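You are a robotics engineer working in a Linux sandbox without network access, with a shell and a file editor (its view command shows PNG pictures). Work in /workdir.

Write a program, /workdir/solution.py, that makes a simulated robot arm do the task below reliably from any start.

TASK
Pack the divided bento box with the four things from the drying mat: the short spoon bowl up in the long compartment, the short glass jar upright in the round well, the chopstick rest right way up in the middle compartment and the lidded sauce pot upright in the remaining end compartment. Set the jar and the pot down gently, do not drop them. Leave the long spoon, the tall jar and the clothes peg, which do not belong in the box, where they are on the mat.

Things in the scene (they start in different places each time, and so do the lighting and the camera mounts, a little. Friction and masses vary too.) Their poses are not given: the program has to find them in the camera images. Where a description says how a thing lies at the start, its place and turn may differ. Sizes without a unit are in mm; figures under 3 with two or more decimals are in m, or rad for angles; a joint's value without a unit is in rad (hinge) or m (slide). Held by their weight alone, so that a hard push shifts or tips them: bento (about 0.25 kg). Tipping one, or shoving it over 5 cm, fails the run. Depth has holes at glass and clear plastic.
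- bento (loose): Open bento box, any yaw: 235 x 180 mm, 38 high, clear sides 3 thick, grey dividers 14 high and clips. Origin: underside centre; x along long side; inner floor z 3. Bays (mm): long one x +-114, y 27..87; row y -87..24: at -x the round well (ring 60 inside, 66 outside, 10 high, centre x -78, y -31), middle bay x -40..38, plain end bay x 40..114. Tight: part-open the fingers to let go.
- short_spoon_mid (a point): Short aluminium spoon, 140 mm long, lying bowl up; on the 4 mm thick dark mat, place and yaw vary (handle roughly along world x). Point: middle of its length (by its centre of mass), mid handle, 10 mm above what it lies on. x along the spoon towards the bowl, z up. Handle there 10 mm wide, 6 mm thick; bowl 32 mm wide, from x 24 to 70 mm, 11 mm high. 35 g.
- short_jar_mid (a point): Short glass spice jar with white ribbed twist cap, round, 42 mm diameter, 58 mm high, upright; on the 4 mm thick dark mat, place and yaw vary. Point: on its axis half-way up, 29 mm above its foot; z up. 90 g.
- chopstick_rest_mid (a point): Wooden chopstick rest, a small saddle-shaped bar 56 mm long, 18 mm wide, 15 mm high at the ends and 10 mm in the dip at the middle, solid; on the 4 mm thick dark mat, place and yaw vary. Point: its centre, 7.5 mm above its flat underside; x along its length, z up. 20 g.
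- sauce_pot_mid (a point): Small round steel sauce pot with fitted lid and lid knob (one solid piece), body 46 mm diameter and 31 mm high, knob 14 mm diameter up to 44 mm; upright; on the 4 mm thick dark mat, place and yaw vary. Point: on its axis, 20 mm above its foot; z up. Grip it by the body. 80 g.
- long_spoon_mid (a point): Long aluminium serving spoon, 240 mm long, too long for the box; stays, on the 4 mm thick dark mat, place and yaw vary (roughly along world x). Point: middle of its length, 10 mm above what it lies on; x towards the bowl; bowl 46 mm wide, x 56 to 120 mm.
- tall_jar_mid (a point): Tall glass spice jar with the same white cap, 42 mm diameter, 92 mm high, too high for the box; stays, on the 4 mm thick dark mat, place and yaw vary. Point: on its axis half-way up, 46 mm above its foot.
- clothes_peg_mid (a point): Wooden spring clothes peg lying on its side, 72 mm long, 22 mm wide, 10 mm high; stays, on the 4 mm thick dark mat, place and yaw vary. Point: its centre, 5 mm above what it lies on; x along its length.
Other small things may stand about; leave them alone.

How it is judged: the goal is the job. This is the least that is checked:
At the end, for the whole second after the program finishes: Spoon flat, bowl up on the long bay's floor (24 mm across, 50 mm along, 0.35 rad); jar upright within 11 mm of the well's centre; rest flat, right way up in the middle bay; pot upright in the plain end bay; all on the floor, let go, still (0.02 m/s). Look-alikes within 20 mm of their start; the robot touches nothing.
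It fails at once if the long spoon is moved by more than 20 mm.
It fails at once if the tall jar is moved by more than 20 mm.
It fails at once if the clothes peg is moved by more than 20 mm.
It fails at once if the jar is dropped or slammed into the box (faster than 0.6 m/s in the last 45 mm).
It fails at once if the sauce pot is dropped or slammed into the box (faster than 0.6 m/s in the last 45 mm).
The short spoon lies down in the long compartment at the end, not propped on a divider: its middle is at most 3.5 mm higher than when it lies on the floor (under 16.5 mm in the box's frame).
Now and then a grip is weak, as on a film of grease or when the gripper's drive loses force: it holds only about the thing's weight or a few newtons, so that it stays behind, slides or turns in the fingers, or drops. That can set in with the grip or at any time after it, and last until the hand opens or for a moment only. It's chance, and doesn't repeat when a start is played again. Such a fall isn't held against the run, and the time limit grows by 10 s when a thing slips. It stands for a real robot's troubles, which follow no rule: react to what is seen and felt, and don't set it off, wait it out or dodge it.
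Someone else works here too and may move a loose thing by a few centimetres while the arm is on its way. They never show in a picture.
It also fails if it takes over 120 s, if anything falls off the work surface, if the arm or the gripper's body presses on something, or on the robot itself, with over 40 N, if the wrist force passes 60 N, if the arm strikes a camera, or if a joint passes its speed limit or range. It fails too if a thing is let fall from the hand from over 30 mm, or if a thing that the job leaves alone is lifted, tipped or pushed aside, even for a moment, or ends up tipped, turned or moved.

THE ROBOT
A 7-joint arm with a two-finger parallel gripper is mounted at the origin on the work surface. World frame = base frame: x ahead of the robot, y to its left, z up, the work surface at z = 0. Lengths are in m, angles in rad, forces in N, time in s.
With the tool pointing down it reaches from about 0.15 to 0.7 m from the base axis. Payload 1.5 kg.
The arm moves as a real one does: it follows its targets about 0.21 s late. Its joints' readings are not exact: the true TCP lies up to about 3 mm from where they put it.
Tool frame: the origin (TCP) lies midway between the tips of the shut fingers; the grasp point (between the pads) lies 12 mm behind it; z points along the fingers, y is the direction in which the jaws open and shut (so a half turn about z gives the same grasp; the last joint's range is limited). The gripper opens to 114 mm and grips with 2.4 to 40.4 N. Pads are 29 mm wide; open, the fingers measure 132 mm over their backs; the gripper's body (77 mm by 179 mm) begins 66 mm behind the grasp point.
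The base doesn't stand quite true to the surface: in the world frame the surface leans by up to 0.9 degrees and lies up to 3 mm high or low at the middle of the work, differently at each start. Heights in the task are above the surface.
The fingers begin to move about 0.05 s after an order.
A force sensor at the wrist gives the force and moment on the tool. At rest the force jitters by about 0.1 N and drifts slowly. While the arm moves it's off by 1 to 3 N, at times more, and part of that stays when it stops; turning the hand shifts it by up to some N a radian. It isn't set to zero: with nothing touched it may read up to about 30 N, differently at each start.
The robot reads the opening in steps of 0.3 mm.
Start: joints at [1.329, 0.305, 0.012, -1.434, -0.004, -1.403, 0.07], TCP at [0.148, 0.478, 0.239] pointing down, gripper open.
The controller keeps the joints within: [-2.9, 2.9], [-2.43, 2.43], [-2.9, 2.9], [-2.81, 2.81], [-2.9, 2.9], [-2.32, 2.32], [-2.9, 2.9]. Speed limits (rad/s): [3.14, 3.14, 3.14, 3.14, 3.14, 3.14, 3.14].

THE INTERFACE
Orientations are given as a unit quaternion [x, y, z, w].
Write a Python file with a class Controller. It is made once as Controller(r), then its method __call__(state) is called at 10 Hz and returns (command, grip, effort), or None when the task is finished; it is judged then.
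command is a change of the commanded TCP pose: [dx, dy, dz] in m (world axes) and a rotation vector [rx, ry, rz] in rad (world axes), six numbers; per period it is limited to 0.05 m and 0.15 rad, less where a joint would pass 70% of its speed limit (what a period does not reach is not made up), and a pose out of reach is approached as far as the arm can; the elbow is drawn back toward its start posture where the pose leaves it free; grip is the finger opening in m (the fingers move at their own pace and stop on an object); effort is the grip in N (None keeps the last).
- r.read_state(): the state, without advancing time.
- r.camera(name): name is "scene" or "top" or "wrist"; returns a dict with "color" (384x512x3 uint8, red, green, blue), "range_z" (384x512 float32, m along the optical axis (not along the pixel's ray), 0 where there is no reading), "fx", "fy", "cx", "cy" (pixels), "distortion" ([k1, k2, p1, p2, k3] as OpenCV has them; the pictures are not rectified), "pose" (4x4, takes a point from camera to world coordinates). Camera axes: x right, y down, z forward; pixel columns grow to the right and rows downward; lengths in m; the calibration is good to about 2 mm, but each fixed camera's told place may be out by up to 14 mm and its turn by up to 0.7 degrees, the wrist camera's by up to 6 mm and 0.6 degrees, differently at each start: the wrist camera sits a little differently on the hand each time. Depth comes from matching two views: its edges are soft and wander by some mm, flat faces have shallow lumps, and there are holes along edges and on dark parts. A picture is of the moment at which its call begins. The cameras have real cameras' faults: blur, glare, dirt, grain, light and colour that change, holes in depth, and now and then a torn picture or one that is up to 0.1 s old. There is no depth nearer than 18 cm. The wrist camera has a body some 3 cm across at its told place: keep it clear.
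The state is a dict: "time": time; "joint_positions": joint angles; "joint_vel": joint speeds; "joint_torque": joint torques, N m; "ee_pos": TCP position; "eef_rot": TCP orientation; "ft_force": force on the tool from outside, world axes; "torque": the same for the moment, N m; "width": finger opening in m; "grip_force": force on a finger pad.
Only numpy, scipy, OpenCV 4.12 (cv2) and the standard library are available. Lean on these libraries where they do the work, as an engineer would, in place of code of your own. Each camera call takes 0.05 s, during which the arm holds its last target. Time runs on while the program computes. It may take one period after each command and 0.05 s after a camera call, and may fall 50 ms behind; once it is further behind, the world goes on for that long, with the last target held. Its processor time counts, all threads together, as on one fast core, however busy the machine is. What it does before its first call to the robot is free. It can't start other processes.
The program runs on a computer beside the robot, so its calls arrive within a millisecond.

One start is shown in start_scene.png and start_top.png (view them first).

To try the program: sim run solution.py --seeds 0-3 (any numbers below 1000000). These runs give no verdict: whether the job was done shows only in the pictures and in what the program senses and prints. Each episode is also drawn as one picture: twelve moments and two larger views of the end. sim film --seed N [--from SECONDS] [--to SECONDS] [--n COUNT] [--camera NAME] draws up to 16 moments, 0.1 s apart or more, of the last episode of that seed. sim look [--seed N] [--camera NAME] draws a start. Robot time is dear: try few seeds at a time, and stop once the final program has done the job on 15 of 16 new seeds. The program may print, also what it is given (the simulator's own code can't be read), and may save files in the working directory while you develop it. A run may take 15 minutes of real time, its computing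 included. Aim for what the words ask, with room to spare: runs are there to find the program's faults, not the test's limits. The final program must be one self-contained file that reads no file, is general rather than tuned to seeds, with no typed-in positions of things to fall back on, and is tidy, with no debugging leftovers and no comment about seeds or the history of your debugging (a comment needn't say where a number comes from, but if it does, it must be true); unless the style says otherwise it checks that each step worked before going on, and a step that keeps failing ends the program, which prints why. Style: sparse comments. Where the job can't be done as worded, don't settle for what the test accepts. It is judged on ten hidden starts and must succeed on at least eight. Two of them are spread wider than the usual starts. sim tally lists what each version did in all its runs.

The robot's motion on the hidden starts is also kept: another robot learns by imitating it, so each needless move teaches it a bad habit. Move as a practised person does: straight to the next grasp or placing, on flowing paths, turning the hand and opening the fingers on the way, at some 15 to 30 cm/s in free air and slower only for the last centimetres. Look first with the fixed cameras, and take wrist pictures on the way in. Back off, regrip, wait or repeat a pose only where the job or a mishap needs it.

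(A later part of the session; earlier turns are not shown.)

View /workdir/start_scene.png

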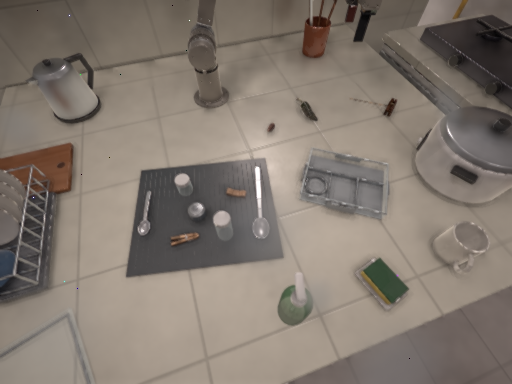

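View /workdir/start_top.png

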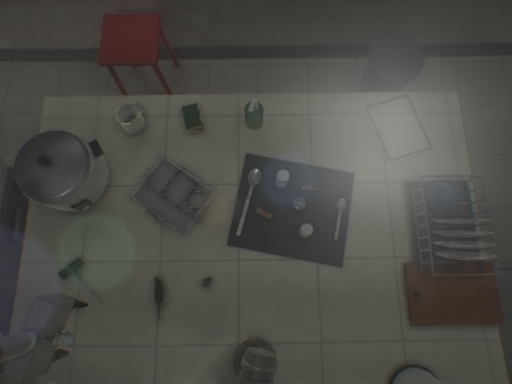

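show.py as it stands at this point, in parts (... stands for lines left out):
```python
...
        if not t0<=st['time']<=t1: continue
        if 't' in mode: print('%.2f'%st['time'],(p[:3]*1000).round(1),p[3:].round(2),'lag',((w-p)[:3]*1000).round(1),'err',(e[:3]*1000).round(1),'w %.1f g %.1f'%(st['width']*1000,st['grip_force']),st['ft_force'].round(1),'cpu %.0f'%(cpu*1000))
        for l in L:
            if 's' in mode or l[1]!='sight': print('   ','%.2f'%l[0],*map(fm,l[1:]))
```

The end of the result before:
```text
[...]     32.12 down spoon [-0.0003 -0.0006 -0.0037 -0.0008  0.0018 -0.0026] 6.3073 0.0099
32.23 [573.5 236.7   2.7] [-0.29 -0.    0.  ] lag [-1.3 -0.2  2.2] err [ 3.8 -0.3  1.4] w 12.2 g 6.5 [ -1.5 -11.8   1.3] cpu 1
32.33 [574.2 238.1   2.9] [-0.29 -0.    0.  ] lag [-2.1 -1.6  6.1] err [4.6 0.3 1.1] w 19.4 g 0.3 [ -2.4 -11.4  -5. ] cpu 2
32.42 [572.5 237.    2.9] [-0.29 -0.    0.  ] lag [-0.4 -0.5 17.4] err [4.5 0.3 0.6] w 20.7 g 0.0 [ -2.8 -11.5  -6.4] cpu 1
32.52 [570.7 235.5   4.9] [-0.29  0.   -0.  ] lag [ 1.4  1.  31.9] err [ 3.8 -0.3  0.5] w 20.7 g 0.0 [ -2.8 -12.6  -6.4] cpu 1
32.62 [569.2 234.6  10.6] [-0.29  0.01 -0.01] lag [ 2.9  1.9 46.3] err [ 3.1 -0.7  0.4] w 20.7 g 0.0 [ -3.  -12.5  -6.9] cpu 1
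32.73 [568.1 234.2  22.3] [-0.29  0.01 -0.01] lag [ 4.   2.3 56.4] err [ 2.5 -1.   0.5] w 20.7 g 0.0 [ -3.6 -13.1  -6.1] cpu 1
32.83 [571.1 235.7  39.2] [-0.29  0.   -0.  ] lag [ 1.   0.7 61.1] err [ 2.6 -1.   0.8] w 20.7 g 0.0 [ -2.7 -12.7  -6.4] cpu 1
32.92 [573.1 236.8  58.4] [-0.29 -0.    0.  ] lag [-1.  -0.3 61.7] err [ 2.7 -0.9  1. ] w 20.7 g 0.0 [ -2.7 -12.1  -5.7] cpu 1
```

```bash
cd /workdir; sim film --seed 0 --from 7.9 --to 9.4 --n 12 --camera wrist
cat > rp.py <<'E'
from show import *
import cv2
def shots(n):
    for st,w,p,e,op,cpu,L,pics in load(n):
        for nm,s,c in pics:
            if nm=='wrist': yield s,dict(c,range_z=np.float32(c['range_z'])/4e4,color=cv2.resize(c['color'],(512,384)))
def mount(n):
    for d in load(n):
        for l in d[6]:
            if l[1]=='mount': return np.mean(l[2],0)
E
OMP_NUM_THREADS=1 python3 - <<'E'
from rp import *
import src as S,cProfile,pstats
S.LOG=lambda *a:None
m=mount(0);sh=[x for x in shots(0) if 15<x[0]['time']<16.3]
def f():
  for s,c in sh*3:
    v=S.View([c],m);v.level(np.array([.59,-.29]),.16,.0009);S.sight_box(v,np.array([.59,-.29]),3.26,.07,.37)
f();print(len(sh)*3);cProfile.run('f()','/tmp/p');pstats.Stats('/tmp/p').sort_stats('tottime').print_stats(8)
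s,c=sh[1];v=S.View([c],m);v.level(np.array([.59,-.29]),.16,.0009);b=S.sight_box(v,np.array([.59,-.29]),3.26,.07,.37)
P=v.points[v.depth>0];q=S.turned(P[:,:2]-b[:2],-b[2])*1000;h=(v.height[v.depth>0]+v.ground(b[:2])-b[3])*1000
r=np.hypot(q[:,0]+78,q[:,1]+31)
print('ring',np.percentile(h[(r>29)&(r<34)&(h<30)],[50,75,90,97]),'div',np.percentile(h[(abs(q[:,1]-25.5)<2)&(abs(q[:,0])<100)],[50,75,90,97]))
E
```

```text
picture: /workdir/pics/part_0_0.png
18
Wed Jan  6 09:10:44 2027    /tmp/p

         38056 function calls in 0.931 seconds

   Ordered by: internal time
   List reduced from 150 to 8 due to restriction <8>

   ncalls  tottime  percall  cumtime  percall filename:lineno(function)
      792    0.674    0.001    0.674    0.001 {matchTemplate}
      792    0.067    0.000    0.067    0.000 {warpAffine}
       18    0.041    0.002    0.080    0.004 /workdir/src.py:179(level)
       36    0.015    0.000    0.015    0.000 {transform}
      792    0.014    0.000    0.108    0.000 /workdir/src.py:63(kernel)
       90    0.013    0.000    0.013    0.000 {remap}
       90    0.010    0.000    0.010    0.000 {initUndistortRectifyMap}


ring [10.0165 12.1987 13.0763 14.034 ] div [ 8.1156 13.246  15.6814 16.5818]
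```

View /workdir/pics/part_0_0.png

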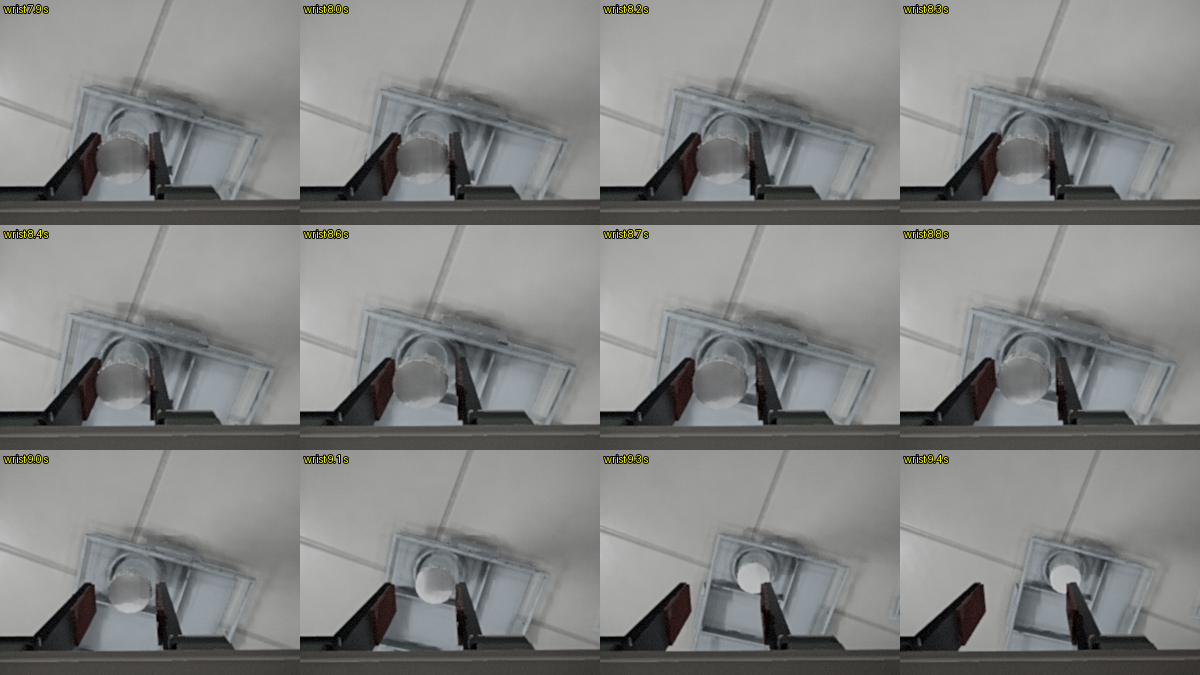

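```bash
cd /workdir; python3 - <<'E'
s=open('src.py').read()
def rep(a,b):
    global s
    assert s.count(a)>=1,a
    s=s.replace(a,b)
rep('''    fixes: int = 0
''','''    fixes: int = 0
    surveyed: np.ndarray = None
''')
rep('things[name] = Thing(name, xy, yaw, 0.0 if name == "box" else MAT)','things[name] = Thing(name, xy, yaw, 0.0 if name == "box" else MAT, surveyed=xy)')
rep('''    def cells(self, xy):
        return np.int32(((xy - self.corner) / self.cell).round())
''','''    def cells(self, xy):
        return np.int32(((xy - self.corner) / self.cell).round())

    def read(self, image, xy):
        cols, rows = self.cells(xy).T
        return image[rows, cols]

    def blank(self, image, thing, margin):
        outline = cv2.convexHull(self.cells(thing.world(SHAPES[thing.name].points)[:, :2]))
        cv2.fillConvexPoly(image, outline, 0)
        cv2.polylines(image, [outline], True, 0, int(2 * margin / self.cell))
''')
a=s.index("    def blank(thing, margin):");b=s.index('    add("box"');s=s[:a]+s[b:]
rep("        blank(","        grid.blank(free, ")
rep('''        cols, rows = grid.cells(turned(points, yaw) + xy).T
        return image[rows, cols]
''','''        return grid.read(image, turned(points, yaw) + xy)
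''')
rep("def sight(view, name, xy, yaw, reach, turn=np.pi):","def sight(view, name, xy, yaw, reach, turn=np.pi, others=()):")
rep('''    yaws = fan(yaw, min(turn,''','''    for other in others:
        grid.blank(raised, other, 5 * MM)
    yaws = fan(yaw, min(turn,''')
rep('''        cols, rows = grid.cells(turned(BOX_FLOOR, yaw) + xy).T
        h = view.sample(view.height, grid, 0)[rows, cols]
''','''        h = grid.read(view.sample(view.height, grid, 0), turned(BOX_FLOOR, yaw) + xy)
''')
rep("BOX_RIM.radius, 3.5 * MM)","BOX_RIM.radius, 4.5 * MM)");rep("fan(yaw, turn, 0.045)","fan(yaw, turn, 0.06)")
rep("BOX_RIM.radius, 1.6 * MM)","BOX_RIM.radius, 2 * MM)");rep("fan(yaw, 0.037, 0.018)","fan(yaw, 0.045, 0.022)")
a=s.index("    cols, rows = grid.cells(turned(BOX_CROSSWISE");b=s.index("    LOG('sight', 'box'")
s=s[:a]+'''    crosswise, lengthwise = (sum(grid.read(seen, turned(line, yaw) + xy).mean() for (_, seen), line in zip(fine, lines))
                             for lines in (BOX_CROSSWISE, BOX_LENGTHWISE))
'''+s[b:]
rep("min(crosswise, lengthwise) > 0.1:","min(crosswise, lengthwise) > 0.14:")
rep("spots(DIVIDERS & (SHEET_Y < 22) | RING & (abs(SHEET_X + 78) > 22))","spots(DIVIDERS & (SHEET_Y < 22) | RING & (abs(SHEET_X + 78) > 22)), spots(WALLS & (abs(SHEET_Y) < 85))")
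rep("spots(DIVIDERS & (SHEET_Y > 24) | RING & (abs(SHEET_Y + 31) > 22))","spots(DIVIDERS & (SHEET_Y > 24) | RING & (abs(SHEET_Y + 31) > 22)), spots(WALLS & (abs(SHEET_X) < 112))")
rep('''[1, 1, 1, 0.1, 0.1, 0.1]) / SMOOTHING
        self.error += 0.4 / (1 + (speed / 0.12) ** 2) * (self.pose - expected - self.error)''','''[1, 1, 1, 0.15, 0.15, 0.15]) / SMOOTHING
        miss = self.pose - expected - self.error
        # Small errors made on the move fade by themselves, so they are learnt only when slow.
        lost = np.linalg.norm(miss[:3]) > 0.02 or np.linalg.norm(miss[3:]) > 0.1
        self.error += 0.4 * miss / (1 if lost else 1 + (speed / 0.045) ** 2)''')
rep("return self.width + 0.011","return self.width + 0.016")
rep("def nearest_turn(poses, yaw):","def unwound(poses):");rep("nearest_turn(","unwound(");rep("box.base + FLOOR), 0)","box.base + FLOOR))");rep("thing.base), 0)","thing.base))")
a=s.index("class Path:");b=s.index("class Arm:")
s=s[:a]+'''class Path:
    """Up, across and down as one flowing move.

    The move across starts when the share `early` of the climb is still to go, and the descent
    starts `overlap` seconds before it ends. From high up, `glide` loses height all the way.
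    """
    LEVEL = [0, 1, 3, 4, 5]

    def __init__(self, start, rate, goal, cruise, early=1.0, overlap=0.0, glide=False):
        self.goal, self.cruise, self.start, self.rate = goal, cruise, start, rate
        change, climb = goal - start, abs(cruise - start[2])
        distance = np.linalg.norm(change[:2])
        across = max(1.5 * distance / SPEED, 1.5 * np.linalg.norm(change[3:]) / TURN_RATE,
                     np.sqrt(6 * distance / 0.7), 3 * np.linalg.norm(rate[:2]), 0.3)
        self.top = max(1.5 * climb / CLIMB, np.sqrt(6 * climb / 1.2), 3 * abs(rate[2]), 0.01)
        self.leave = 0.0 if glide or np.linalg.norm(rate[:2]) > 0.02 else (1 - early) * self.top
        self.arrive = self.leave + across
        if glide:
            self.top = max(self.top, self.arrive - overlap)
        self.level = CubicHermiteSpline([self.leave, self.arrive], [start[self.LEVEL], goal[self.LEVEL]],
                                        [rate[self.LEVEL], np.zeros(5)])
        self.sink_at(max(self.arrive - overlap, self.top + 0.01))

    def sink_at(self, time):
        self.sink, drop = time, self.cruise - self.goal[2]
        knots = [(0, self.start[2], self.rate[2]), (self.top, self.cruise, 0)]
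        if drop > 0.04:
            near = time + max(1.3 * (drop - 0.018) / DESCENT, 0.62)
            knots += [(time, self.cruise, 0), (near, self.goal[2] + 0.018, -0.07), (near + 0.58, self.goal[2], 0)]
        elif drop > 0:
            knots += [(time, self.cruise, 0), (time + 0.4 + 15 * drop, self.goal[2], 0)]
        self.height = CubicHermiteSpline(*zip(*knots))
        self.end = max(knots[-1][0], self.arrive)

    def __call__(self, t, order=0):
        level = self.level(np.clip(t, self.leave, self.arrive), order)
        return np.insert(level, 2, self.height(np.clip(t, 0, self.height.x[-1]), order), axis=-1)


def plan_path(start, rate, goal, lowest, leaving, arriving):
    """The lowest and most rounded path that keeps its distance.

    `leaving` and `arriving` give the clearance of poses with the fingers as they are at either end.
    """
    line = np.linspace(start, goal, 24)
    for cruise in np.arange(lowest, 0.33, 0.015):
        line[:, 2] = cruise
        if arriving(line).min() > 0.025:
            break
    glide = start[2] > cruise + 0.02

    def keeps_clear(room, poses, end):
        strayed = np.linalg.norm(poses[:, :2] - end[:2], axis=1) + 0.05 * abs(poses[:, 3] - end[3])
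        found = room(np.vstack([end, poses]))
        return np.all(found[1:] >= np.minimum(0.02, min(found[0], 0.008) - 0.001 + 0.7 * strayed))

    for early in (0.8, 0.65, 0.5, 0.35, 0.2, 0.0):
        path = Path(start, rate, goal, cruise, early, glide=glide)
        if keeps_clear(leaving, path(np.linspace(path.leave, path.top, 12)), start):
            break
    for overlap in (0.45, 0.3, 0.15, 0.0):
        path = Path(start, rate, goal, cruise, early, overlap, glide)
        if keeps_clear(arriving, path(np.linspace(path.sink, path.arrive, 8)), goal):
            break
    return path


'''+s[b:]
rep("SPEED, CLIMB, TURN_RATE = 0.30, 0.22, 1.15","SPEED, CLIMB, DESCENT, TURN_RATE = 0.30, 0.22, 0.18, 1.15\nTOUCH = 4.0")
a=s.index("class Controller:")
s=s[:a]+'''class Controller:
    def __init__(self, r):
        self.r = r
        self.arm = None
        self.things, self.clutter = {}, np.empty((0, 3))
        self.mount, self.drift = np.zeros(3), np.zeros(2)
        self.held = self.load = self.backlog = None
        self.placed, self.checked = [], set()
        self.steps = self.job()

    def __call__(self, state):
        self.arm = self.arm or Arm(state)
        self.arm.sense(state)
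        if self.backlog:
            self.study(*self.backlog)
        try:
            return next(self.steps, None)
        except Failure as why:
            print(f"Stopped: {why}.")
            return None

    def job(self):
        self.look_around()
        mishaps = dict.fromkeys(BAYS, 0)
        while len(self.checked) < len(BAYS):
            to_pack = [name for name in BAYS if name not in self.placed]
            name = to_pack[0] if to_pack else next(name for name in self.placed[::-1] if name not in self.checked)
            try:
                if to_pack:
                    yield from self.pick(name)
                    yield from self.place(name)
                else:
                    yield from self.inspect(name)
            except Mishap as why:
                print(f"The {name}: {why}.")
                mishaps[name] += 1
                if mishaps[name] > 4:
                    raise Failure(f"the {name} could not be packed in five tries")
                yield from self.recover(name)
        yield from self.move(np.r_[self.arm.wanted[:2], max(self.arm.wanted[2], 0.12), self.arm.wanted[3:]])
        print("All four things are packed.")

    # Seeing

    def look_around(self):
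        views = [View([self.r.camera(name) for _ in range(3)]) for name in ("top", "scene")]
        self.things = survey(views)
        self.clutter = clutter(views, self.things)
        fits = []
        for _ in range(4):
            state = self.r.read_state()
            fit = mount_error(View([self.r.camera("wrist")]), state)
            fits += [] if fit is None else [fit]
            if len(fits) == 2:
                break
        if fits:
            self.mount = np.mean(fits, 0)
        LOG('mount', fits)

    def wrist_view(self, centre):
        view = View([self.r.camera("wrist")], self.mount)
        return view if view.level(centre, 0.16, 0.9 * MM) else None

    def others(self, name):
        return [thing for thing in self.things.values() if thing.name not in ("box", name)]

    def note(self, thing, found):
        """Believe a sighting once another agrees with it, as a picture may be late or torn."""
        if found is None:
            return
        period = 2 * np.pi if thing.name == "box" else SHAPES[thing.name].period
        found[2] = thing.yaw + (wrap(found[2] - thing.yaw, period) if period else 0)
        thing.sightings = thing.sightings[-2:] + [found]
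        recent = np.array(thing.sightings)
        agree = recent[np.linalg.norm((recent - found) * [1, 1, 0.05, 0.7], axis=1) < 5 * MM]
        if len(agree) < 2:
            return
        *xy, thing.yaw, thing.base = np.median(agree, 0)
        thing.xy, thing.fixes = np.array(xy), thing.fixes + 1
        if thing.name == "box":
            for name in self.placed:
                self.things[name].xy = self.bay(name)

    def watch(self, target):
        """Take a wrist picture of the target; the rest of the picture is studied in the next period."""
        view = self.wrist_view(target.xy)
        if view is None:
            return
        if target.name == "box":
            self.note(target, sight_box(view, target.xy, target.yaw, 0.07, 0.43))
        else:
            self.note(target, sight(view, target.name, target.xy, target.yaw, 0.075, 0.8))
        self.backlog = view, target

    def study(self, view, target):
        self.backlog = None
        if target.name == "box":
            for name in set(self.placed) - self.checked:
                self.check_seat(view, name)
            return
        for thing in self.others(target.name):
            if thing.name not in self.placed and np.linalg.norm(thing.xy - target.xy) < 0.16:
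                self.note(thing, sight(view, thing.name, thing.xy, thing.yaw, 0.035, 0.2))

        # What the wrist camera has not seen yet shares the fixed cameras' error with what it has.
        seen = [thing for thing in self.things.values() if thing.fixes and thing.name not in self.placed]
        if seen and not self.placed:
            self.drift = np.median([thing.xy - thing.surveyed for thing in seen], 0)
            for thing in self.things.values():
                if not thing.fixes:
                    thing.xy = thing.surveyed + self.drift

    def check_seat(self, view, name):
        """Tick a thing off if the picture shows it standing level on the floor of its bay."""
        thing, box = self.things[name], self.things["box"]
        found = sight(view, name, thing.xy, thing.yaw, 0.025, 0.3)
        if found is None:
            return
        offset = turned(found[:2] - self.bay(name), -box.yaw)
        LOG('seat', name, offset, found[3] - box.base - FLOOR, seated(view, name, found))
        if np.all(abs(offset) < LEEWAY[name]) and seated(view, name, found):
            self.checked.add(name)

    # Planning

    def bay(self, name):
        box = self.things["box"]
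        return box.xy + turned(BAYS[name], box.yaw)

    def obstacles(self, without):
        return np.vstack([self.clutter + [*self.drift, 0], self.things["box"].world(BOX_POINTS)]
                         + [thing.world(SHAPES[thing.name].points) for thing in self.others(without)])

    def bay_poses(self, name, local, headings):
        box = self.things["box"]
        local = np.broadcast_to(local, (len(headings), 6))
        return unwound(hand_poses(local, self.bay(name), box.yaw + headings, box.base + FLOOR))

    def placing_costs(self, name, grasp, yaw, points):
        """Cost of setting the thing down with each heading, for a hand that comes with `yaw`."""
        poses = self.bay_poses(name, grasp.local, HEADINGS[name])
        return abs(poses[:, 3] - yaw) + crowding(clearance(poses, grasp.release, points)) + 100 * ~feasible(poses)

    def choose_grasp(self, name):
        thing, points = self.things[name], self.obstacles(name)
        options = grasps(name)
        poses = unwound(hand_poses([g.local for g in options], thing.xy, thing.yaw, thing.base))
        costs = abs(poses[:, 3] - self.arm.wanted[3]) + [g.cost for g in options] + 100 * ~feasible(poses)
        for opening in {g.opening for g in options}:
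            same = np.array([g.opening == opening for g in options])
            costs[same] += crowding(clearance(poses[same], opening, points))
        best, least = None, np.inf
        for i in np.argsort(costs)[:12]:
            if costs[i] < least:
                total = costs[i] + 0.8 * self.placing_costs(name, options[i], poses[i, 3], points).min()
                if total < least:
                    best, least = i, total
        LOG('grasp', name, options[best].local, options[best].width, least, clearance(poses[best], options[best].opening, points))
        if least > 60:
            raise Failure(f"the {name} or its bay is out of reach")
        return options[best]

    # Moving

    def tick(self, wanted, rate=np.zeros(6), touching=False):
        if self.held and self.arm.state["width"] < self.held.width - 0.004:
            raise Mishap("it slipped out of the fingers")
        if not touching:
            self.arm.adapt()
        self.arm.rate = rate
        yield self.arm.command(wanted, self.r.read_state()["time"])

    def move(self, goal):
        """Go to a pose in free air; a climb comes mostly first."""
        start = self.arm.wanted
        path = Path(start, self.arm.rate, goal, goal[2], early=0.3 if start[2] < 0.09 else 1.0)
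        for t in np.arange(PERIOD, path.end + PERIOD, PERIOD):
            yield from self.tick(path(t), path(t, 1))

    def approach(self, name, target, aim, lowest):
        """Bring the hand to the target, which is watched on the way in, until it is there or touches.

        `aim(afresh)` gives the pose and finger opening for the target's latest place; the path stays at least
        `lowest` above the surface until the target has been seen. Returns the pose and the unloaded force reading.
        """
        arm, known = self.arm, target.fixes
        for _ in range(6):
            goal, opening = aim(True)
            points = self.obstacles(name)
            path = plan_path(arm.wanted, arm.rate, goal, target.base + lowest,
                             lambda poses: clearance(poses, arm.opening, points, self.load),
                             lambda poses: clearance(poses, opening, points, self.load))
            LOG('path', goal, path.leave, path.arrive, path.sink, path.end, path.cruise)
            shift, unloaded, t, last = np.zeros(6), None, 0.0, self.r.read_state()["time"] - PERIOD
            while t < path.end:
                above = arm.pose[2] - target.base
                if not self.held and (above > 0.07 or t > path.sink):
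                    arm.opening = opening
                if t > path.sink:
                    if unloaded is None or above > lowest - 0.01:
                        unloaded = np.median(arm.forces[-5:])
                    if arm.forces[-1] - unloaded > TOUCH:
                        return goal, unloaded
                if np.linalg.norm(arm.pose[:2] - goal[:2]) < 0.15 and t > path.arrive - 1.1 and above > lowest - 0.06:
                    self.watch(target)
                    goal = aim(False)[0]
                else:
                    self.glance_back()
                off = goal - path.goal - shift
                if np.linalg.norm(off[:2]) + 0.05 * abs(off[3]) > (0.012 if t > path.sink + 0.1 else 0.028):
                    break
                now = self.r.read_state()["time"]
                t, last = t + np.clip(now - last, PERIOD, 1.5 * PERIOD), now
                if target.fixes == known and t > path.sink:
                    if t > path.arrive + 0.8:
                        yield from self.seek(target, path(path.sink), known)
                        break
                    path.sink_at(t)
                shift += 0.5 * off
                yield from self.tick(path(t) + shift, path(t, 1))
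            else:
                return goal, np.median(arm.forces[-12:-5]) if unloaded is None else unloaded
        raise Mishap(f"the {target.name} does not hold still")

    def glance_back(self):
        """On the way up from the box, check the thing just set down."""
        if self.placed and self.placed[-1] not in self.checked and not self.held:
            thing, pose = self.things[self.placed[-1]], self.arm.pose
            if pose[2] > thing.base + SHAPES[thing.name].top + 0.045 and np.linalg.norm(pose[:2] - thing.xy) < 0.09:
                view = self.wrist_view(thing.xy)
                if view:
                    self.check_seat(view, thing.name)

    def lookout(self, xy, height):
        """A pose from which the wrist camera has a clear view of `xy`."""
        yaw = self.arm.wanted[3]
        pose = np.r_[xy - turned([0.05, 0], yaw), height, yaw, 0, 0]
        while not feasible(unwound(pose[None]))[0]:
            pose[:2] *= 0.98
            pose[3] -= 0.02 * (pose[3] - np.arctan2(pose[1], pose[0]))
        return pose

    def seek(self, target, pose, known):
        """The target has not shown up, so look from further back."""
        goal = self.lookout(pose[:2], pose[2] + 0.03)
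        yield from self.move(goal)
        for _ in range(6):
            self.watch(target)
            if target.fixes > known:
                return
            yield from self.tick(goal)
        if target.name == "box":
            raise Failure("the box cannot be seen any more")
        raise Mishap("it is not where it was")

    # The steps of the job

    def pick(self, name):
        arm, thing, shape = self.arm, self.things[name], SHAPES[name]
        grasp = None

        def aim(afresh):
            nonlocal grasp
            if afresh:
                grasp = self.choose_grasp(name)
            return unwound(hand_poses(grasp.local, thing.xy, thing.yaw, thing.base))[0], grasp.opening

        goal, unloaded = yield from self.approach(name, thing, aim, 0.122 + 0.5 * shape.top)
        width = np.inf
        for step in range(20):
            if arm.forces[-1] - unloaded > TOUCH and arm.state["width"] > grasp.width + 0.004:
                if arm.pose[2] - goal[2] > 0.006:
                    raise Mishap("the fingers met something on the way down")
                goal[2] = arm.pose[2] + 0.002
            if arm.pose[2] - goal[2] < 0.005 or step > 5:
                arm.opening = 0.0
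            still, width = abs(arm.state["width"] - width) < 0.0005, arm.state["width"]
            if still and width < grasp.opening - 0.004:
                break
            yield from self.tick(goal, touching=width < grasp.width + 0.015)
        LOG('closed', name, width, arm.pose - goal, arm.state['grip_force'], arm.forces[-1] - unloaded)
        if abs(width - grasp.width) > 0.005:
            raise Mishap(f"the fingers shut to {width / MM:.0f} mm, not {grasp.width / MM:.0f} mm")

        # The pads centre the thing between them; along them it is held where the hand came to rest.
        ahead = turned([1, 0], grasp.local[3]) * turned(arm.pose[:2] - goal[:2], -goal[3])[0]
        self.held = Grasp(np.r_[grasp.local[:2] + ahead, arm.pose[2] - thing.base, grasp.local[3:]], width, 0)
        body = attitude(goal).inv().apply(np.vstack([thing.world(shape.points), [*thing.xy, thing.base]]) - goal[:3])
        self.load = (body.max(0) + body.min(0)) / 2, np.ptp(body, axis=0) / 2

    def place(self, name):
        arm, box, thing, grasp = self.arm, self.things["box"], self.things[name], self.held
        heading = None

        def aim(afresh):
            nonlocal heading
            if afresh:
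                heading = HEADINGS[name][[self.placing_costs(name, grasp, arm.wanted[3], self.obstacles(name)).argmin()]]
            return self.bay_poses(name, grasp.local, heading)[0], grasp.width

        # Touching down early means either a divider underneath or that the thing has slid in the fingers.
        for _ in range(2):
            goal, unloaded = yield from self.approach(name, box, aim, 0.108)
            pose = arm.wanted.copy()
            for _ in range(12):
                if arm.forces[-1] - unloaded > 2.0 or arm.pose[2] < goal[2] - 0.006:
                    break
                pose[2] -= 0.001
                yield from self.tick(pose.copy())
            LOG('down', name, arm.pose - goal, arm.forces[-1] - unloaded, arm.state['width'])
            arm.wanted, arm.rate = np.r_[pose[:2], arm.pose[2] + 0.001, pose[3:]], np.zeros(6)
            if arm.pose[2] - goal[2] < 0.0065:
                break
        self.held = self.load = None
        arm.opening = grasp.release
        for _ in range(8):
            yield from self.tick(arm.wanted, touching=True)
            if arm.state["width"] > grasp.width + 0.004:
                break
        thing.xy, thing.yaw, thing.base = self.bay(name), box.yaw + heading[0], box.base + FLOOR
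        self.placed.append(name)

    def inspect(self, name):
        """Look at a thing in the box that no picture has shown yet."""
        thing, start = self.things[name], self.arm.wanted
        goal = self.lookout(thing.xy, thing.base + 0.15)
        path = Path(start, self.arm.rate, goal, goal[2], early=0.4 if start[2] < 0.09 else 1.0)
        for t in np.arange(PERIOD, path.end + 0.8, PERIOD):
            if t > path.end - 0.3:
                self.watch(self.things["box"])
            yield from self.tick(path(t), path(t, 1))
            if name in self.checked and t > path.end:
                return
        self.placed.remove(name)
        raise Mishap("it does not sit properly in its bay")

    def recover(self, name):
        """Let go, rise and find the thing again."""
        arm, thing = self.arm, self.things[name]
        guess = arm.pose[:2] if self.held else thing.xy
        self.held = self.load = None
        arm.opening = max(arm.opening, arm.state["width"] + 0.012)
        if arm.pose[2] < 0.08:
            arm.wanted, arm.rate = np.r_[arm.wanted[:2], max(arm.wanted[2], arm.pose[2]), arm.wanted[3:]], np.zeros(6)
        goal = self.lookout(guess, 0.18)
        yield from self.move(goal)
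        thing.sightings, known = [], thing.fixes
        for _ in range(8):
            yield from self.tick(goal)
            view = self.wrist_view(guess)
            if view:
                self.note(thing, sight(view, name, guess, 0, 0.14, others=self.others(name)))
            if thing.fixes > known:
                return
        raise Failure(f"the {name} cannot be found again")
'''
rep('''def sight_box(''','''def seated(view, name, found):
    """Whether a thing that has been sighted stands level on the surface around it."""
    shape, xy, yaw = SHAPES[name], found[:2], found[2]
    grid = Grid(xy, shape.pattern.radius, 1.5 * MM)
    base = found[3] - view.ground(xy)
    h = grid.read(view.sample(view.height, grid, base + shape.face), turned(shape.telltale, yaw) + xy) - base
    on = (h > shape.band[0] - 4 * MM) & (h < shape.band[1] + 4 * MM)
    slope = np.linalg.lstsq(np.c_[shape.telltale[on], np.ones(on.sum())], h[on], rcond=None)[0]
    LOG('lean', name, slope, np.median(h[on]))
    return abs(np.median(h[on]) - shape.face) < 3.5 * MM and (name != "jar" or np.hypot(*slope[:2]) < 0.12)


def sight_box(''')
rep('ROUND = np.radians','LEEWAY = {"jar": (0.0105, 0.0105), "pot": (0.016, 0.034), "rest": (0.025, 0.04), "spoon": (0.045, 0.018)}\nROUND = np.radians')
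rep('(27, 47), 33, 44','(27, 47), 34, 44');rep("(6, 21), 12, 15","(6, 21), 14, 15")
open('src.py','w').write(s)
E
sed -i "s/if 's' in mode or l\[1\]!='sight'/if 's' in mode or l[1] not in ('sight','lean')/" show.py
./run.sh 0-7 | grep -v drawn; for i in 0 1 2 3 4 5 6 7; do echo == $i; python3 show.py $i l | cut -c1-130 | grep -v -e path -e mount; done
```

```text
seed 0: ran (36.93 s, 0.17 s of it while the program computed)
  peaks (forces smoothed over 0.04 s; joint_speed as a share of its limit): {'wrist_N': 6.26, 'joint_speed': 0.55}
  printed:
    All four things are packed.
seed 1: ran (35.58 s, 0.18 s of it while the program computed)
  peaks (forces smoothed over 0.04 s; joint_speed as a share of its limit): {'wrist_N': 9.79, 'joint_speed': 0.3}
  printed:
    All four things are packed.
seed 2: ran (39.63 s, 0.47 s of it while the program computed)
  peaks (forces smoothed over 0.04 s; joint_speed as a share of its limit): {'wrist_N': 8.82, 'joint_speed': 0.27}; upsets: ['bento was moved 19 mm at 6.5 s']
  printed:
    The rest: it slipped out of the fingers.
    All four things are packed.
seed 3: ran (36.35 s, 0.2 s of it while the program computed)
  peaks (forces smoothed over 0.04 s; joint_speed as a share of its limit): {'wrist_N': 7.71, 'joint_speed': 0.35}; upsets: ['bento was moved 25 mm at 2.0 s']
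  printed:
    All four things are packed.
seed 4: ran (33.17 s, 0.17 s of it while the program computed)
  peaks (forces smoothed over 0.04 s; joint_speed as a share of its limit): {'wrist_N': 5.49, 'joint_speed': 0.29}
  printed:
    All four things are packed.
seed 5: ran (37.27 s, 0.47 s of it while the program computed)
  peaks (forces smoothed over 0.04 s; joint_speed as a share of its limit): {'wrist_N': 9.46, 'joint_speed': 0.44}
  printed:
    All four things are packed.
seed 6: ran (34.88 s, 0.18 s of it while the program computed)
  peaks (forces smoothed over 0.04 s; joint_speed as a share of its limit): {'wrist_N': 7.81, 'joint_speed': 0.28}
  printed:
    All four things are packed.
seed 7: ran (38.68 s, 0.17 s of it while the program computed)
  peaks (forces smoothed over 0.04 s; joint_speed as a share of its limit): {'wrist_N': 8.16, 'joint_speed': 0.39}
  printed:
    The jar: it slipped out of the fingers.
    All four things are packed.
8 run
== 0
    0.57 grasp jar [0.     0.     0.029  1.0472 0.     0.    ] 0.0420 0.9858 [0.0156]
    3.58 closed jar 0.0418 [ 0.0009 -0.0004  0.0003 -0.0012  0.0013 -0.001 ] 14.9955 4.5444
    7.97 down jar [-0.0002 -0.0005 -0.0007 -0.0036 -0.0003 -0.0002] 4.0324 0.0418
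    8.18 grasp pot [0.    0.    0.013 0.    0.    0.   ] 0.0460 0.2194 [0.0209]
    8.93 seat jar [-0.0004 -0.0006] -0.0003 True
    12.88 closed pot 0.0457 [ 0.0003 -0.0011  0.0002 -0.0009 -0.0003 -0.0015] 14.9942 0.8902
    17.18 down pot [-0.0003  0.0001  0.0005 -0.0015  0.0004  0.0007] 2.3608 0.0457
    17.38 grasp rest [0.     0.     0.0045 0.     0.     0.    ] 0.0180 1.6112 [0.021]
    18.12 seat pot [-0.0002 -0.0015] 0.0002 True
    21.77 closed rest 0.0178 [-0.001  -0.0009 -0.0005 -0.      0.002   0.0011] 14.9999 -0.1358
    25.77 down rest [-0.0003 -0.0014 -0.0006 -0.0037  0.0009 -0.0007] 4.2957 0.0178
    25.98 grasp spoon [0.    0.    0.005 0.    0.    0.   ] 0.0100 3.0051 [0.0262]
    29.82 closed spoon 0.0099 [-0.0008 -0.0008 -0.0011  0.0007  0.0049 -0.0027] 14.9981 4.6403
    31.88 seat rest [-0.0012 -0.0008] -0.0010 True
    33.52 down spoon [-0.0006 -0.0008 -0.001  -0.002   0.0001 -0.0002] 2.3259 0.0099
    34.77 seat spoon [-0.0001  0.0002] -0.0014 True
== 1
    0.58 grasp jar [0.    0.    0.029 1.309 0.    0.   ] 0.0420 1.1931 [0.0323]
    5.53 closed jar 0.0418 [ 0.0003  0.0002 -0.0006 -0.0009  0.0011  0.0004] 14.9909 4.9867
    8.53 down jar [ 0.0002 -0.0001 -0.0008  0.0001  0.0006 -0.0008] 3.0992 0.0418
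    8.73 grasp pot [0.     0.     0.013  1.8326 0.     0.    ] 0.0460 1.5539 [0.0242]
    9.48 seat jar [-0.0007  0.0007] 0.0002 True
    12.38 closed pot 0.0457 [ 0.      0.0002 -0.0002  0.0003  0.0001  0.0009] 15.0014 2.2152
    15.73 down pot [-0.0003 -0.0005 -0.0003  0.0002  0.0003  0.0001] 4.1129 0.0457
    15.93 grasp rest [ 0.      0.      0.0072  1.5708 -0.2094  0.    ] 0.0560 3.0685 [0.0154]
    16.68 seat pot [0.0003 0.001 ] -0.0005 True
    20.33 closed rest 0.0556 [-0.0002  0.0004  0.0002  0.0005 -0.0009  0.0001] 15.0030 1.3534
    24.18 down rest [ 0.     -0.0003 -0.0005  0.0027  0.0003 -0.0012] 4.6735 0.0556
    24.38 grasp spoon [0.    0.    0.005 0.    0.    0.   ] 0.0100 4.1603 [0.05]
    25.03 seat rest [-0.0002  0.0001] -0.0007 True
    29.48 closed spoon 0.0099 [-0.0004 -0.001  -0.0013  0.0003  0.0024 -0.0006] 14.9691 -1.0310
    32.18 down spoon [ 0.0001 -0.0003 -0.0026 -0.0001  0.0002 -0.0009] 4.2493 0.0099
    33.43 seat spoon [-0.001   0.0035] -0.0005 True
== 2
    0.88 grasp jar [0.     0.     0.029  1.0472 0.     0.    ] 0.0420 0.5995 [0.0282]
    4.92 closed jar 0.0418 [ 0.     -0.0003 -0.0006 -0.0013  0.0019  0.0008] 14.9999 4.7191
    8.47 down jar [ 0.0004 -0.0002  0.0037 -0.0023 -0.0007 -0.001 ] 8.5653 0.0418
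    8.68 grasp pot [0.    0.    0.013 1.309 0.    0.   ] 0.0460 1.2939 [0.0174]
    9.43 seat jar [-0.0012  0.0002] -0.0002 True
    11.82 closed pot 0.0457 [-0.0005 -0.0004  0.0001 -0.0011  0.0002  0.0005] 15.0000 1.4512
    14.72 down pot [ 0.0004  0.0003 -0.0003 -0.0033 -0.0005 -0.0001] 5.3361 0.0457
    14.93 grasp rest [0.     0.     0.0045 0.     0.     0.    ] 0.0180 0.3873 [0.0235]
    15.68 seat pot [-0.0018  0.0007] -0.0007 True
    19.27 closed rest 0.0174 [-0.0004 -0.0003  0.      0.0011  0.0005 -0.0003] 14.9999 1.3798
    21.18 grasp rest [0.     0.     0.0045 0.     0.     0.    ] 0.0180 0.1908 [0.0256]
    23.57 closed rest 0.0174 [-0.0005 -0.0002 -0.     -0.0005  0.0008 -0.0001] 14.9999 1.0578
    27.07 down rest [-0.      0.0005  0.0005 -0.0017 -0.0004  0.0016] 3.5414 0.0174
    27.27 grasp spoon [0.    0.    0.005 0.    0.    0.   ] 0.0100 1.6715 [0.0236]
    28.23 seat rest [-0.0013 -0.0001] 0.0007 True
    31.68 closed spoon 0.0095 [-0.0001 -0.0001  0.0002  0.0012  0.0001 -0.0004] 15.0001 0.5638
    36.23 down spoon [-0.0004  0.0001 -0.0004 -0.001   0.0005  0.0011] 2.8874 0.0095
    37.48 seat spoon [-0.0003  0.0005] -0.0003 True
== 3
    0.60 grasp jar [0.     0.     0.029  1.0472 0.     0.    ] 0.0420 0.6680 [0.015]
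    5.80 closed jar 0.0418 [-0.0006 -0.0003 -0.0018 -0.0013  0.0016  0.0027] 14.9657 -0.2810
    9.10 down jar [-0.0003  0.     -0.0005  0.0032  0.0012 -0.0009] 3.6090 0.0418
    9.30 grasp pot [0.     0.     0.013  0.7854 0.     0.    ] 0.0460 0.4826 [0.015]
    10.05 seat jar [-0.0014 -0.0004] 0.0002 True
    13.70 closed pot 0.0457 [-0.0005 -0.0004 -0.0003 -0.0019  0.001   0.0019] 15.0163 4.4798
    17.95 down pot [-0.0001  0.0004  0.0003  0.0046 -0.0003 -0.0011] 4.1431 0.0457
    18.15 grasp rest [0.     0.     0.005  1.5708 0.     0.    ] 0.0560 1.3682 [0.0419]
    18.90 seat pot [-0.0009 -0.0002] -0.0002 True
    22.20 closed rest 0.0556 [-0.0003 -0.0008  0.0002 -0.0017  0.0002  0.0001] 15.0001 1.3428
    26.20 down rest [-0.0004  0.0003 -0.0062  0.001   0.0005  0.0004] 1.3593 0.0559
    26.40 grasp spoon [0.    0.    0.005 0.    0.    0.   ] 0.0100 2.5634 [0.05]
    27.15 seat rest [-0.0013 -0.005 ] -0.0003 True
    29.75 closed spoon 0.0099 [-0.0001  0.0005 -0.0004 -0.0009  0.0022 -0.0004] 14.9969 5.2364
    32.95 down spoon [-0.0002 -0.0004  0.0003  0.001  -0.0008 -0.0009] 6.7060 0.0099
    34.20 seat spoon [-0.0001  0.0001] 0.0006 True
== 4
    0.57 grasp jar [0.     0.     0.029  1.0472 0.     0.    ] 0.0420 0.6590 [0.0497]
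    4.28 closed jar 0.0418 [ 0.0005  0.0006 -0.0007  0.0012  0.0026 -0.0004] 14.9895 5.5551
    7.38 down jar [ 0.0001 -0.0001 -0.0027 -0.0003  0.0005 -0.0002] 5.0340 0.0418
    7.58 grasp pot [0.     0.     0.013  0.5236 0.     0.    ] 0.0460 0.0220 [0.0159]
    11.53 closed pot 0.0457 [-0.0005 -0.0009 -0.0006 -0.      0.0011 -0.0004] 15.0018 0.5230
    13.68 seat jar [ 0.0004 -0.0035] -0.0024 True
    14.97 down pot [-0.      0.001   0.0016 -0.0009 -0.0003  0.0015] 3.5908 0.0457
    15.18 grasp rest [0.     0.     0.0045 0.     0.     0.    ] 0.0180 0.7427 [0.0123]
    15.93 seat pot [-0.0021 -0.0014] 0.0011 True
    19.77 closed rest 0.0178 [-0.0002 -0.0004  0.      0.0005  0.0003 -0.0004] 15.0001 1.4880
    23.62 down rest [0.0001 0.0007 0.0004 0.0012 0.0003 0.0007] 4.4162 0.0178
    23.82 grasp spoon [0.    0.    0.005 0.    0.    0.   ] 0.0100 1.8399 [0.0342]
    24.77 seat rest [-0.0029 -0.0003] 0.0004 True
    26.88 closed spoon 0.0099 [-0.     -0.0008 -0.     -0.0005  0.0006 -0.0005] 14.9943 1.6527
    29.77 down spoon [ 0.0001  0.0004 -0.0003 -0.001   0.0001  0.0006] 3.3654 0.0099
    31.02 seat spoon [-0.0008 -0.0006] -0.0006 True
== 5
    0.72 grasp jar [0.     0.     0.029  1.8326 0.     0.    ] 0.0420 0.6205 [0.0148]
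    6.17 closed jar 0.0418 [-0.0003 -0.0001 -0.0005 -0.0009 -0.0008  0.0029] 15.0007 5.5512
    9.67 down jar [ 0.0001 -0.0005 -0.0009  0.0005  0.0009 -0.0002] 2.2630 0.0418
    9.87 grasp pot [0.     0.     0.013  1.0472 0.     0.    ] 0.0460 1.3711 [0.0157]
    10.62 seat jar [0.0005 0.0001] 0.0001 True
    13.97 closed pot 0.0457 [-0.0003 -0.0002 -0.0002 -0.0005  0.0015  0.0016] 15.0013 4.0522
    16.77 down pot [ 0.0001 -0.0001 -0.0008 -0.0008 -0.0003 -0.0001] 2.4680 0.0457
    16.97 grasp rest [0.     0.     0.005  1.5708 0.     0.    ] 0.0560 1.5606 [0.0455]
    17.72 seat pot [0.0005 0.0003] -0.0013 True
    20.92 closed rest 0.0556 [ 0.     -0.0004  0.0003 -0.0005  0.0003 -0.0001] 15.0027 3.4952
    25.07 down rest [-0.0003 -0.0002 -0.006  -0.      0.0002  0.0008] 0.7566 0.0559
    25.27 grasp spoon [0.    0.    0.005 0.    0.    0.   ] 0.0100 3.9690 [0.05]
    26.02 seat rest [0.0011 0.0045] -0.0001 True
    29.57 closed spoon 0.0099 [-0.0007  0.0004 -0.0022  0.0003  0.0035  0.0013] 14.9967 -0.2660
    33.87 down spoon [-0.0001 -0.0004  0.0002  0.0052 -0.0012 -0.0024] 4.5053 0.0099
    35.12 seat spoon [ 0.0001 -0.0003] 0.0003 True
== 6
    0.58 grasp jar [0.     0.     0.029  1.0472 0.     0.    ] 0.0420 1.6926 [0.0324]
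    4.73 closed jar 0.0418 [ 0.0004 -0.0006 -0.0005 -0.0021  0.0021  0.0007] 14.9932 5.3039
    8.13 down jar [ 0.0003  0.0007  0.0011  0.0011  0.0006 -0.0009] 4.2261 0.0418
    8.33 grasp pot [0.     0.     0.013  5.7596 0.     0.    ] 0.0460 0.4515 [0.0172]
    9.08 seat jar [-0.0001  0.0023] 0.0019 True
    12.13 closed pot 0.0457 [-0.0003 -0.0003  0.0002  0.0001 -0.0002 -0.0002] 15.0002 1.5946
    15.73 down pot [ 0.0001 -0.     -0.002  -0.0024 -0.0003 -0.0004] 3.3328 0.0457
    15.93 grasp rest [0.     0.     0.0045 0.     0.     0.    ] 0.0180 0.6943 [0.0273]
    16.68 seat pot [0.0011 0.0013] -0.0023 True
    21.13 closed rest 0.0178 [-0.0003 -0.0004 -0.0001  0.0002 -0.0002 -0.0006] 15.0001 0.7674
    25.28 down rest [-0.0001  0.0006  0.0001 -0.0011  0.0013 -0.0006] 6.7110 0.0178
    25.48 grasp spoon [0.    0.    0.005 0.    0.    0.   ] 0.0100 2.9248 [0.0362]
    26.28 seat rest [-0.0006  0.0015] 0.0000 True
    28.78 closed spoon 0.0099 [-0.0014 -0.0005 -0.0003 -0.0006  0.0021  0.0002] 14.9744 0.7250
    31.48 down spoon [ 0.0002  0.0002 -0.0002  0.0009 -0.0005 -0.0006] 5.6744 0.0099
    32.73 seat spoon [-0.0005  0.001 ] 0.0001 True
== 7
    0.57 grasp jar [0.    0.    0.029 1.309 0.    0.   ] 0.0420 0.1302 [0.03]
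    5.12 closed jar 0.0418 [-0.0002 -0.0004 -0.0015 -0.0008  0.0019  0.0024] 14.9975 3.0977
    6.83 grasp jar [0.    0.    0.029 1.309 0.    0.   ] 0.0420 0.1054 [0.0268]
    9.07 closed jar 0.0418 [-0.0001 -0.0005  0.0001 -0.0008  0.0006  0.0006] 14.9962 0.8791
    12.47 down jar [-0.0001 -0.0003 -0.0007  0.0001  0.0005 -0.0004] 2.9316 0.0418
    12.68 grasp pot [0.     0.     0.013  2.3562 0.     0.    ] 0.0460 1.9474 [0.0124]
    13.43 seat jar [ 0.0003 -0.0005] -0.0004 True
    17.02 closed pot 0.0457 [-0.0005  0.0004 -0.0004 -0.0003 -0.0012  0.0004] 14.9916 0.3948
    20.02 down pot [-0.     -0.0006  0.0042  0.003   0.0024  0.0006] 7.7745 0.0454
    20.23 grasp rest [0.     0.     0.0045 3.1416 0.     0.    ] 0.0180 0.8779 [0.0274]
    20.98 seat pot [0.0008 0.0004] -0.0009 True
    24.98 closed rest 0.0178 [-0.0002  0.      0.     -0.0008 -0.0006  0.0008] 15.0000 1.6421
    29.02 down rest [ 0.0003 -0.      0.0004  0.0091  0.0009 -0.0015] 3.5813 0.0178
    29.23 grasp spoon [0.    0.    0.005 0.    0.    0.   ] 0.0100 3.1008 [0.0417]
    29.88 seat rest [0.0006 0.0004] -0.0002 True
    32.48 closed spoon 0.0099 [-0.0007 -0.0001 -0.0009  0.0022  0.0041 -0.0001] 14.9688 4.7727
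    35.27 down spoon [-0.0001  0.0002  0.0011 -0.0008 -0.0011 -0.0002] 3.2144 0.0099
    36.52 seat spoon [-0.0006 -0.    ] -0.0001 True
```

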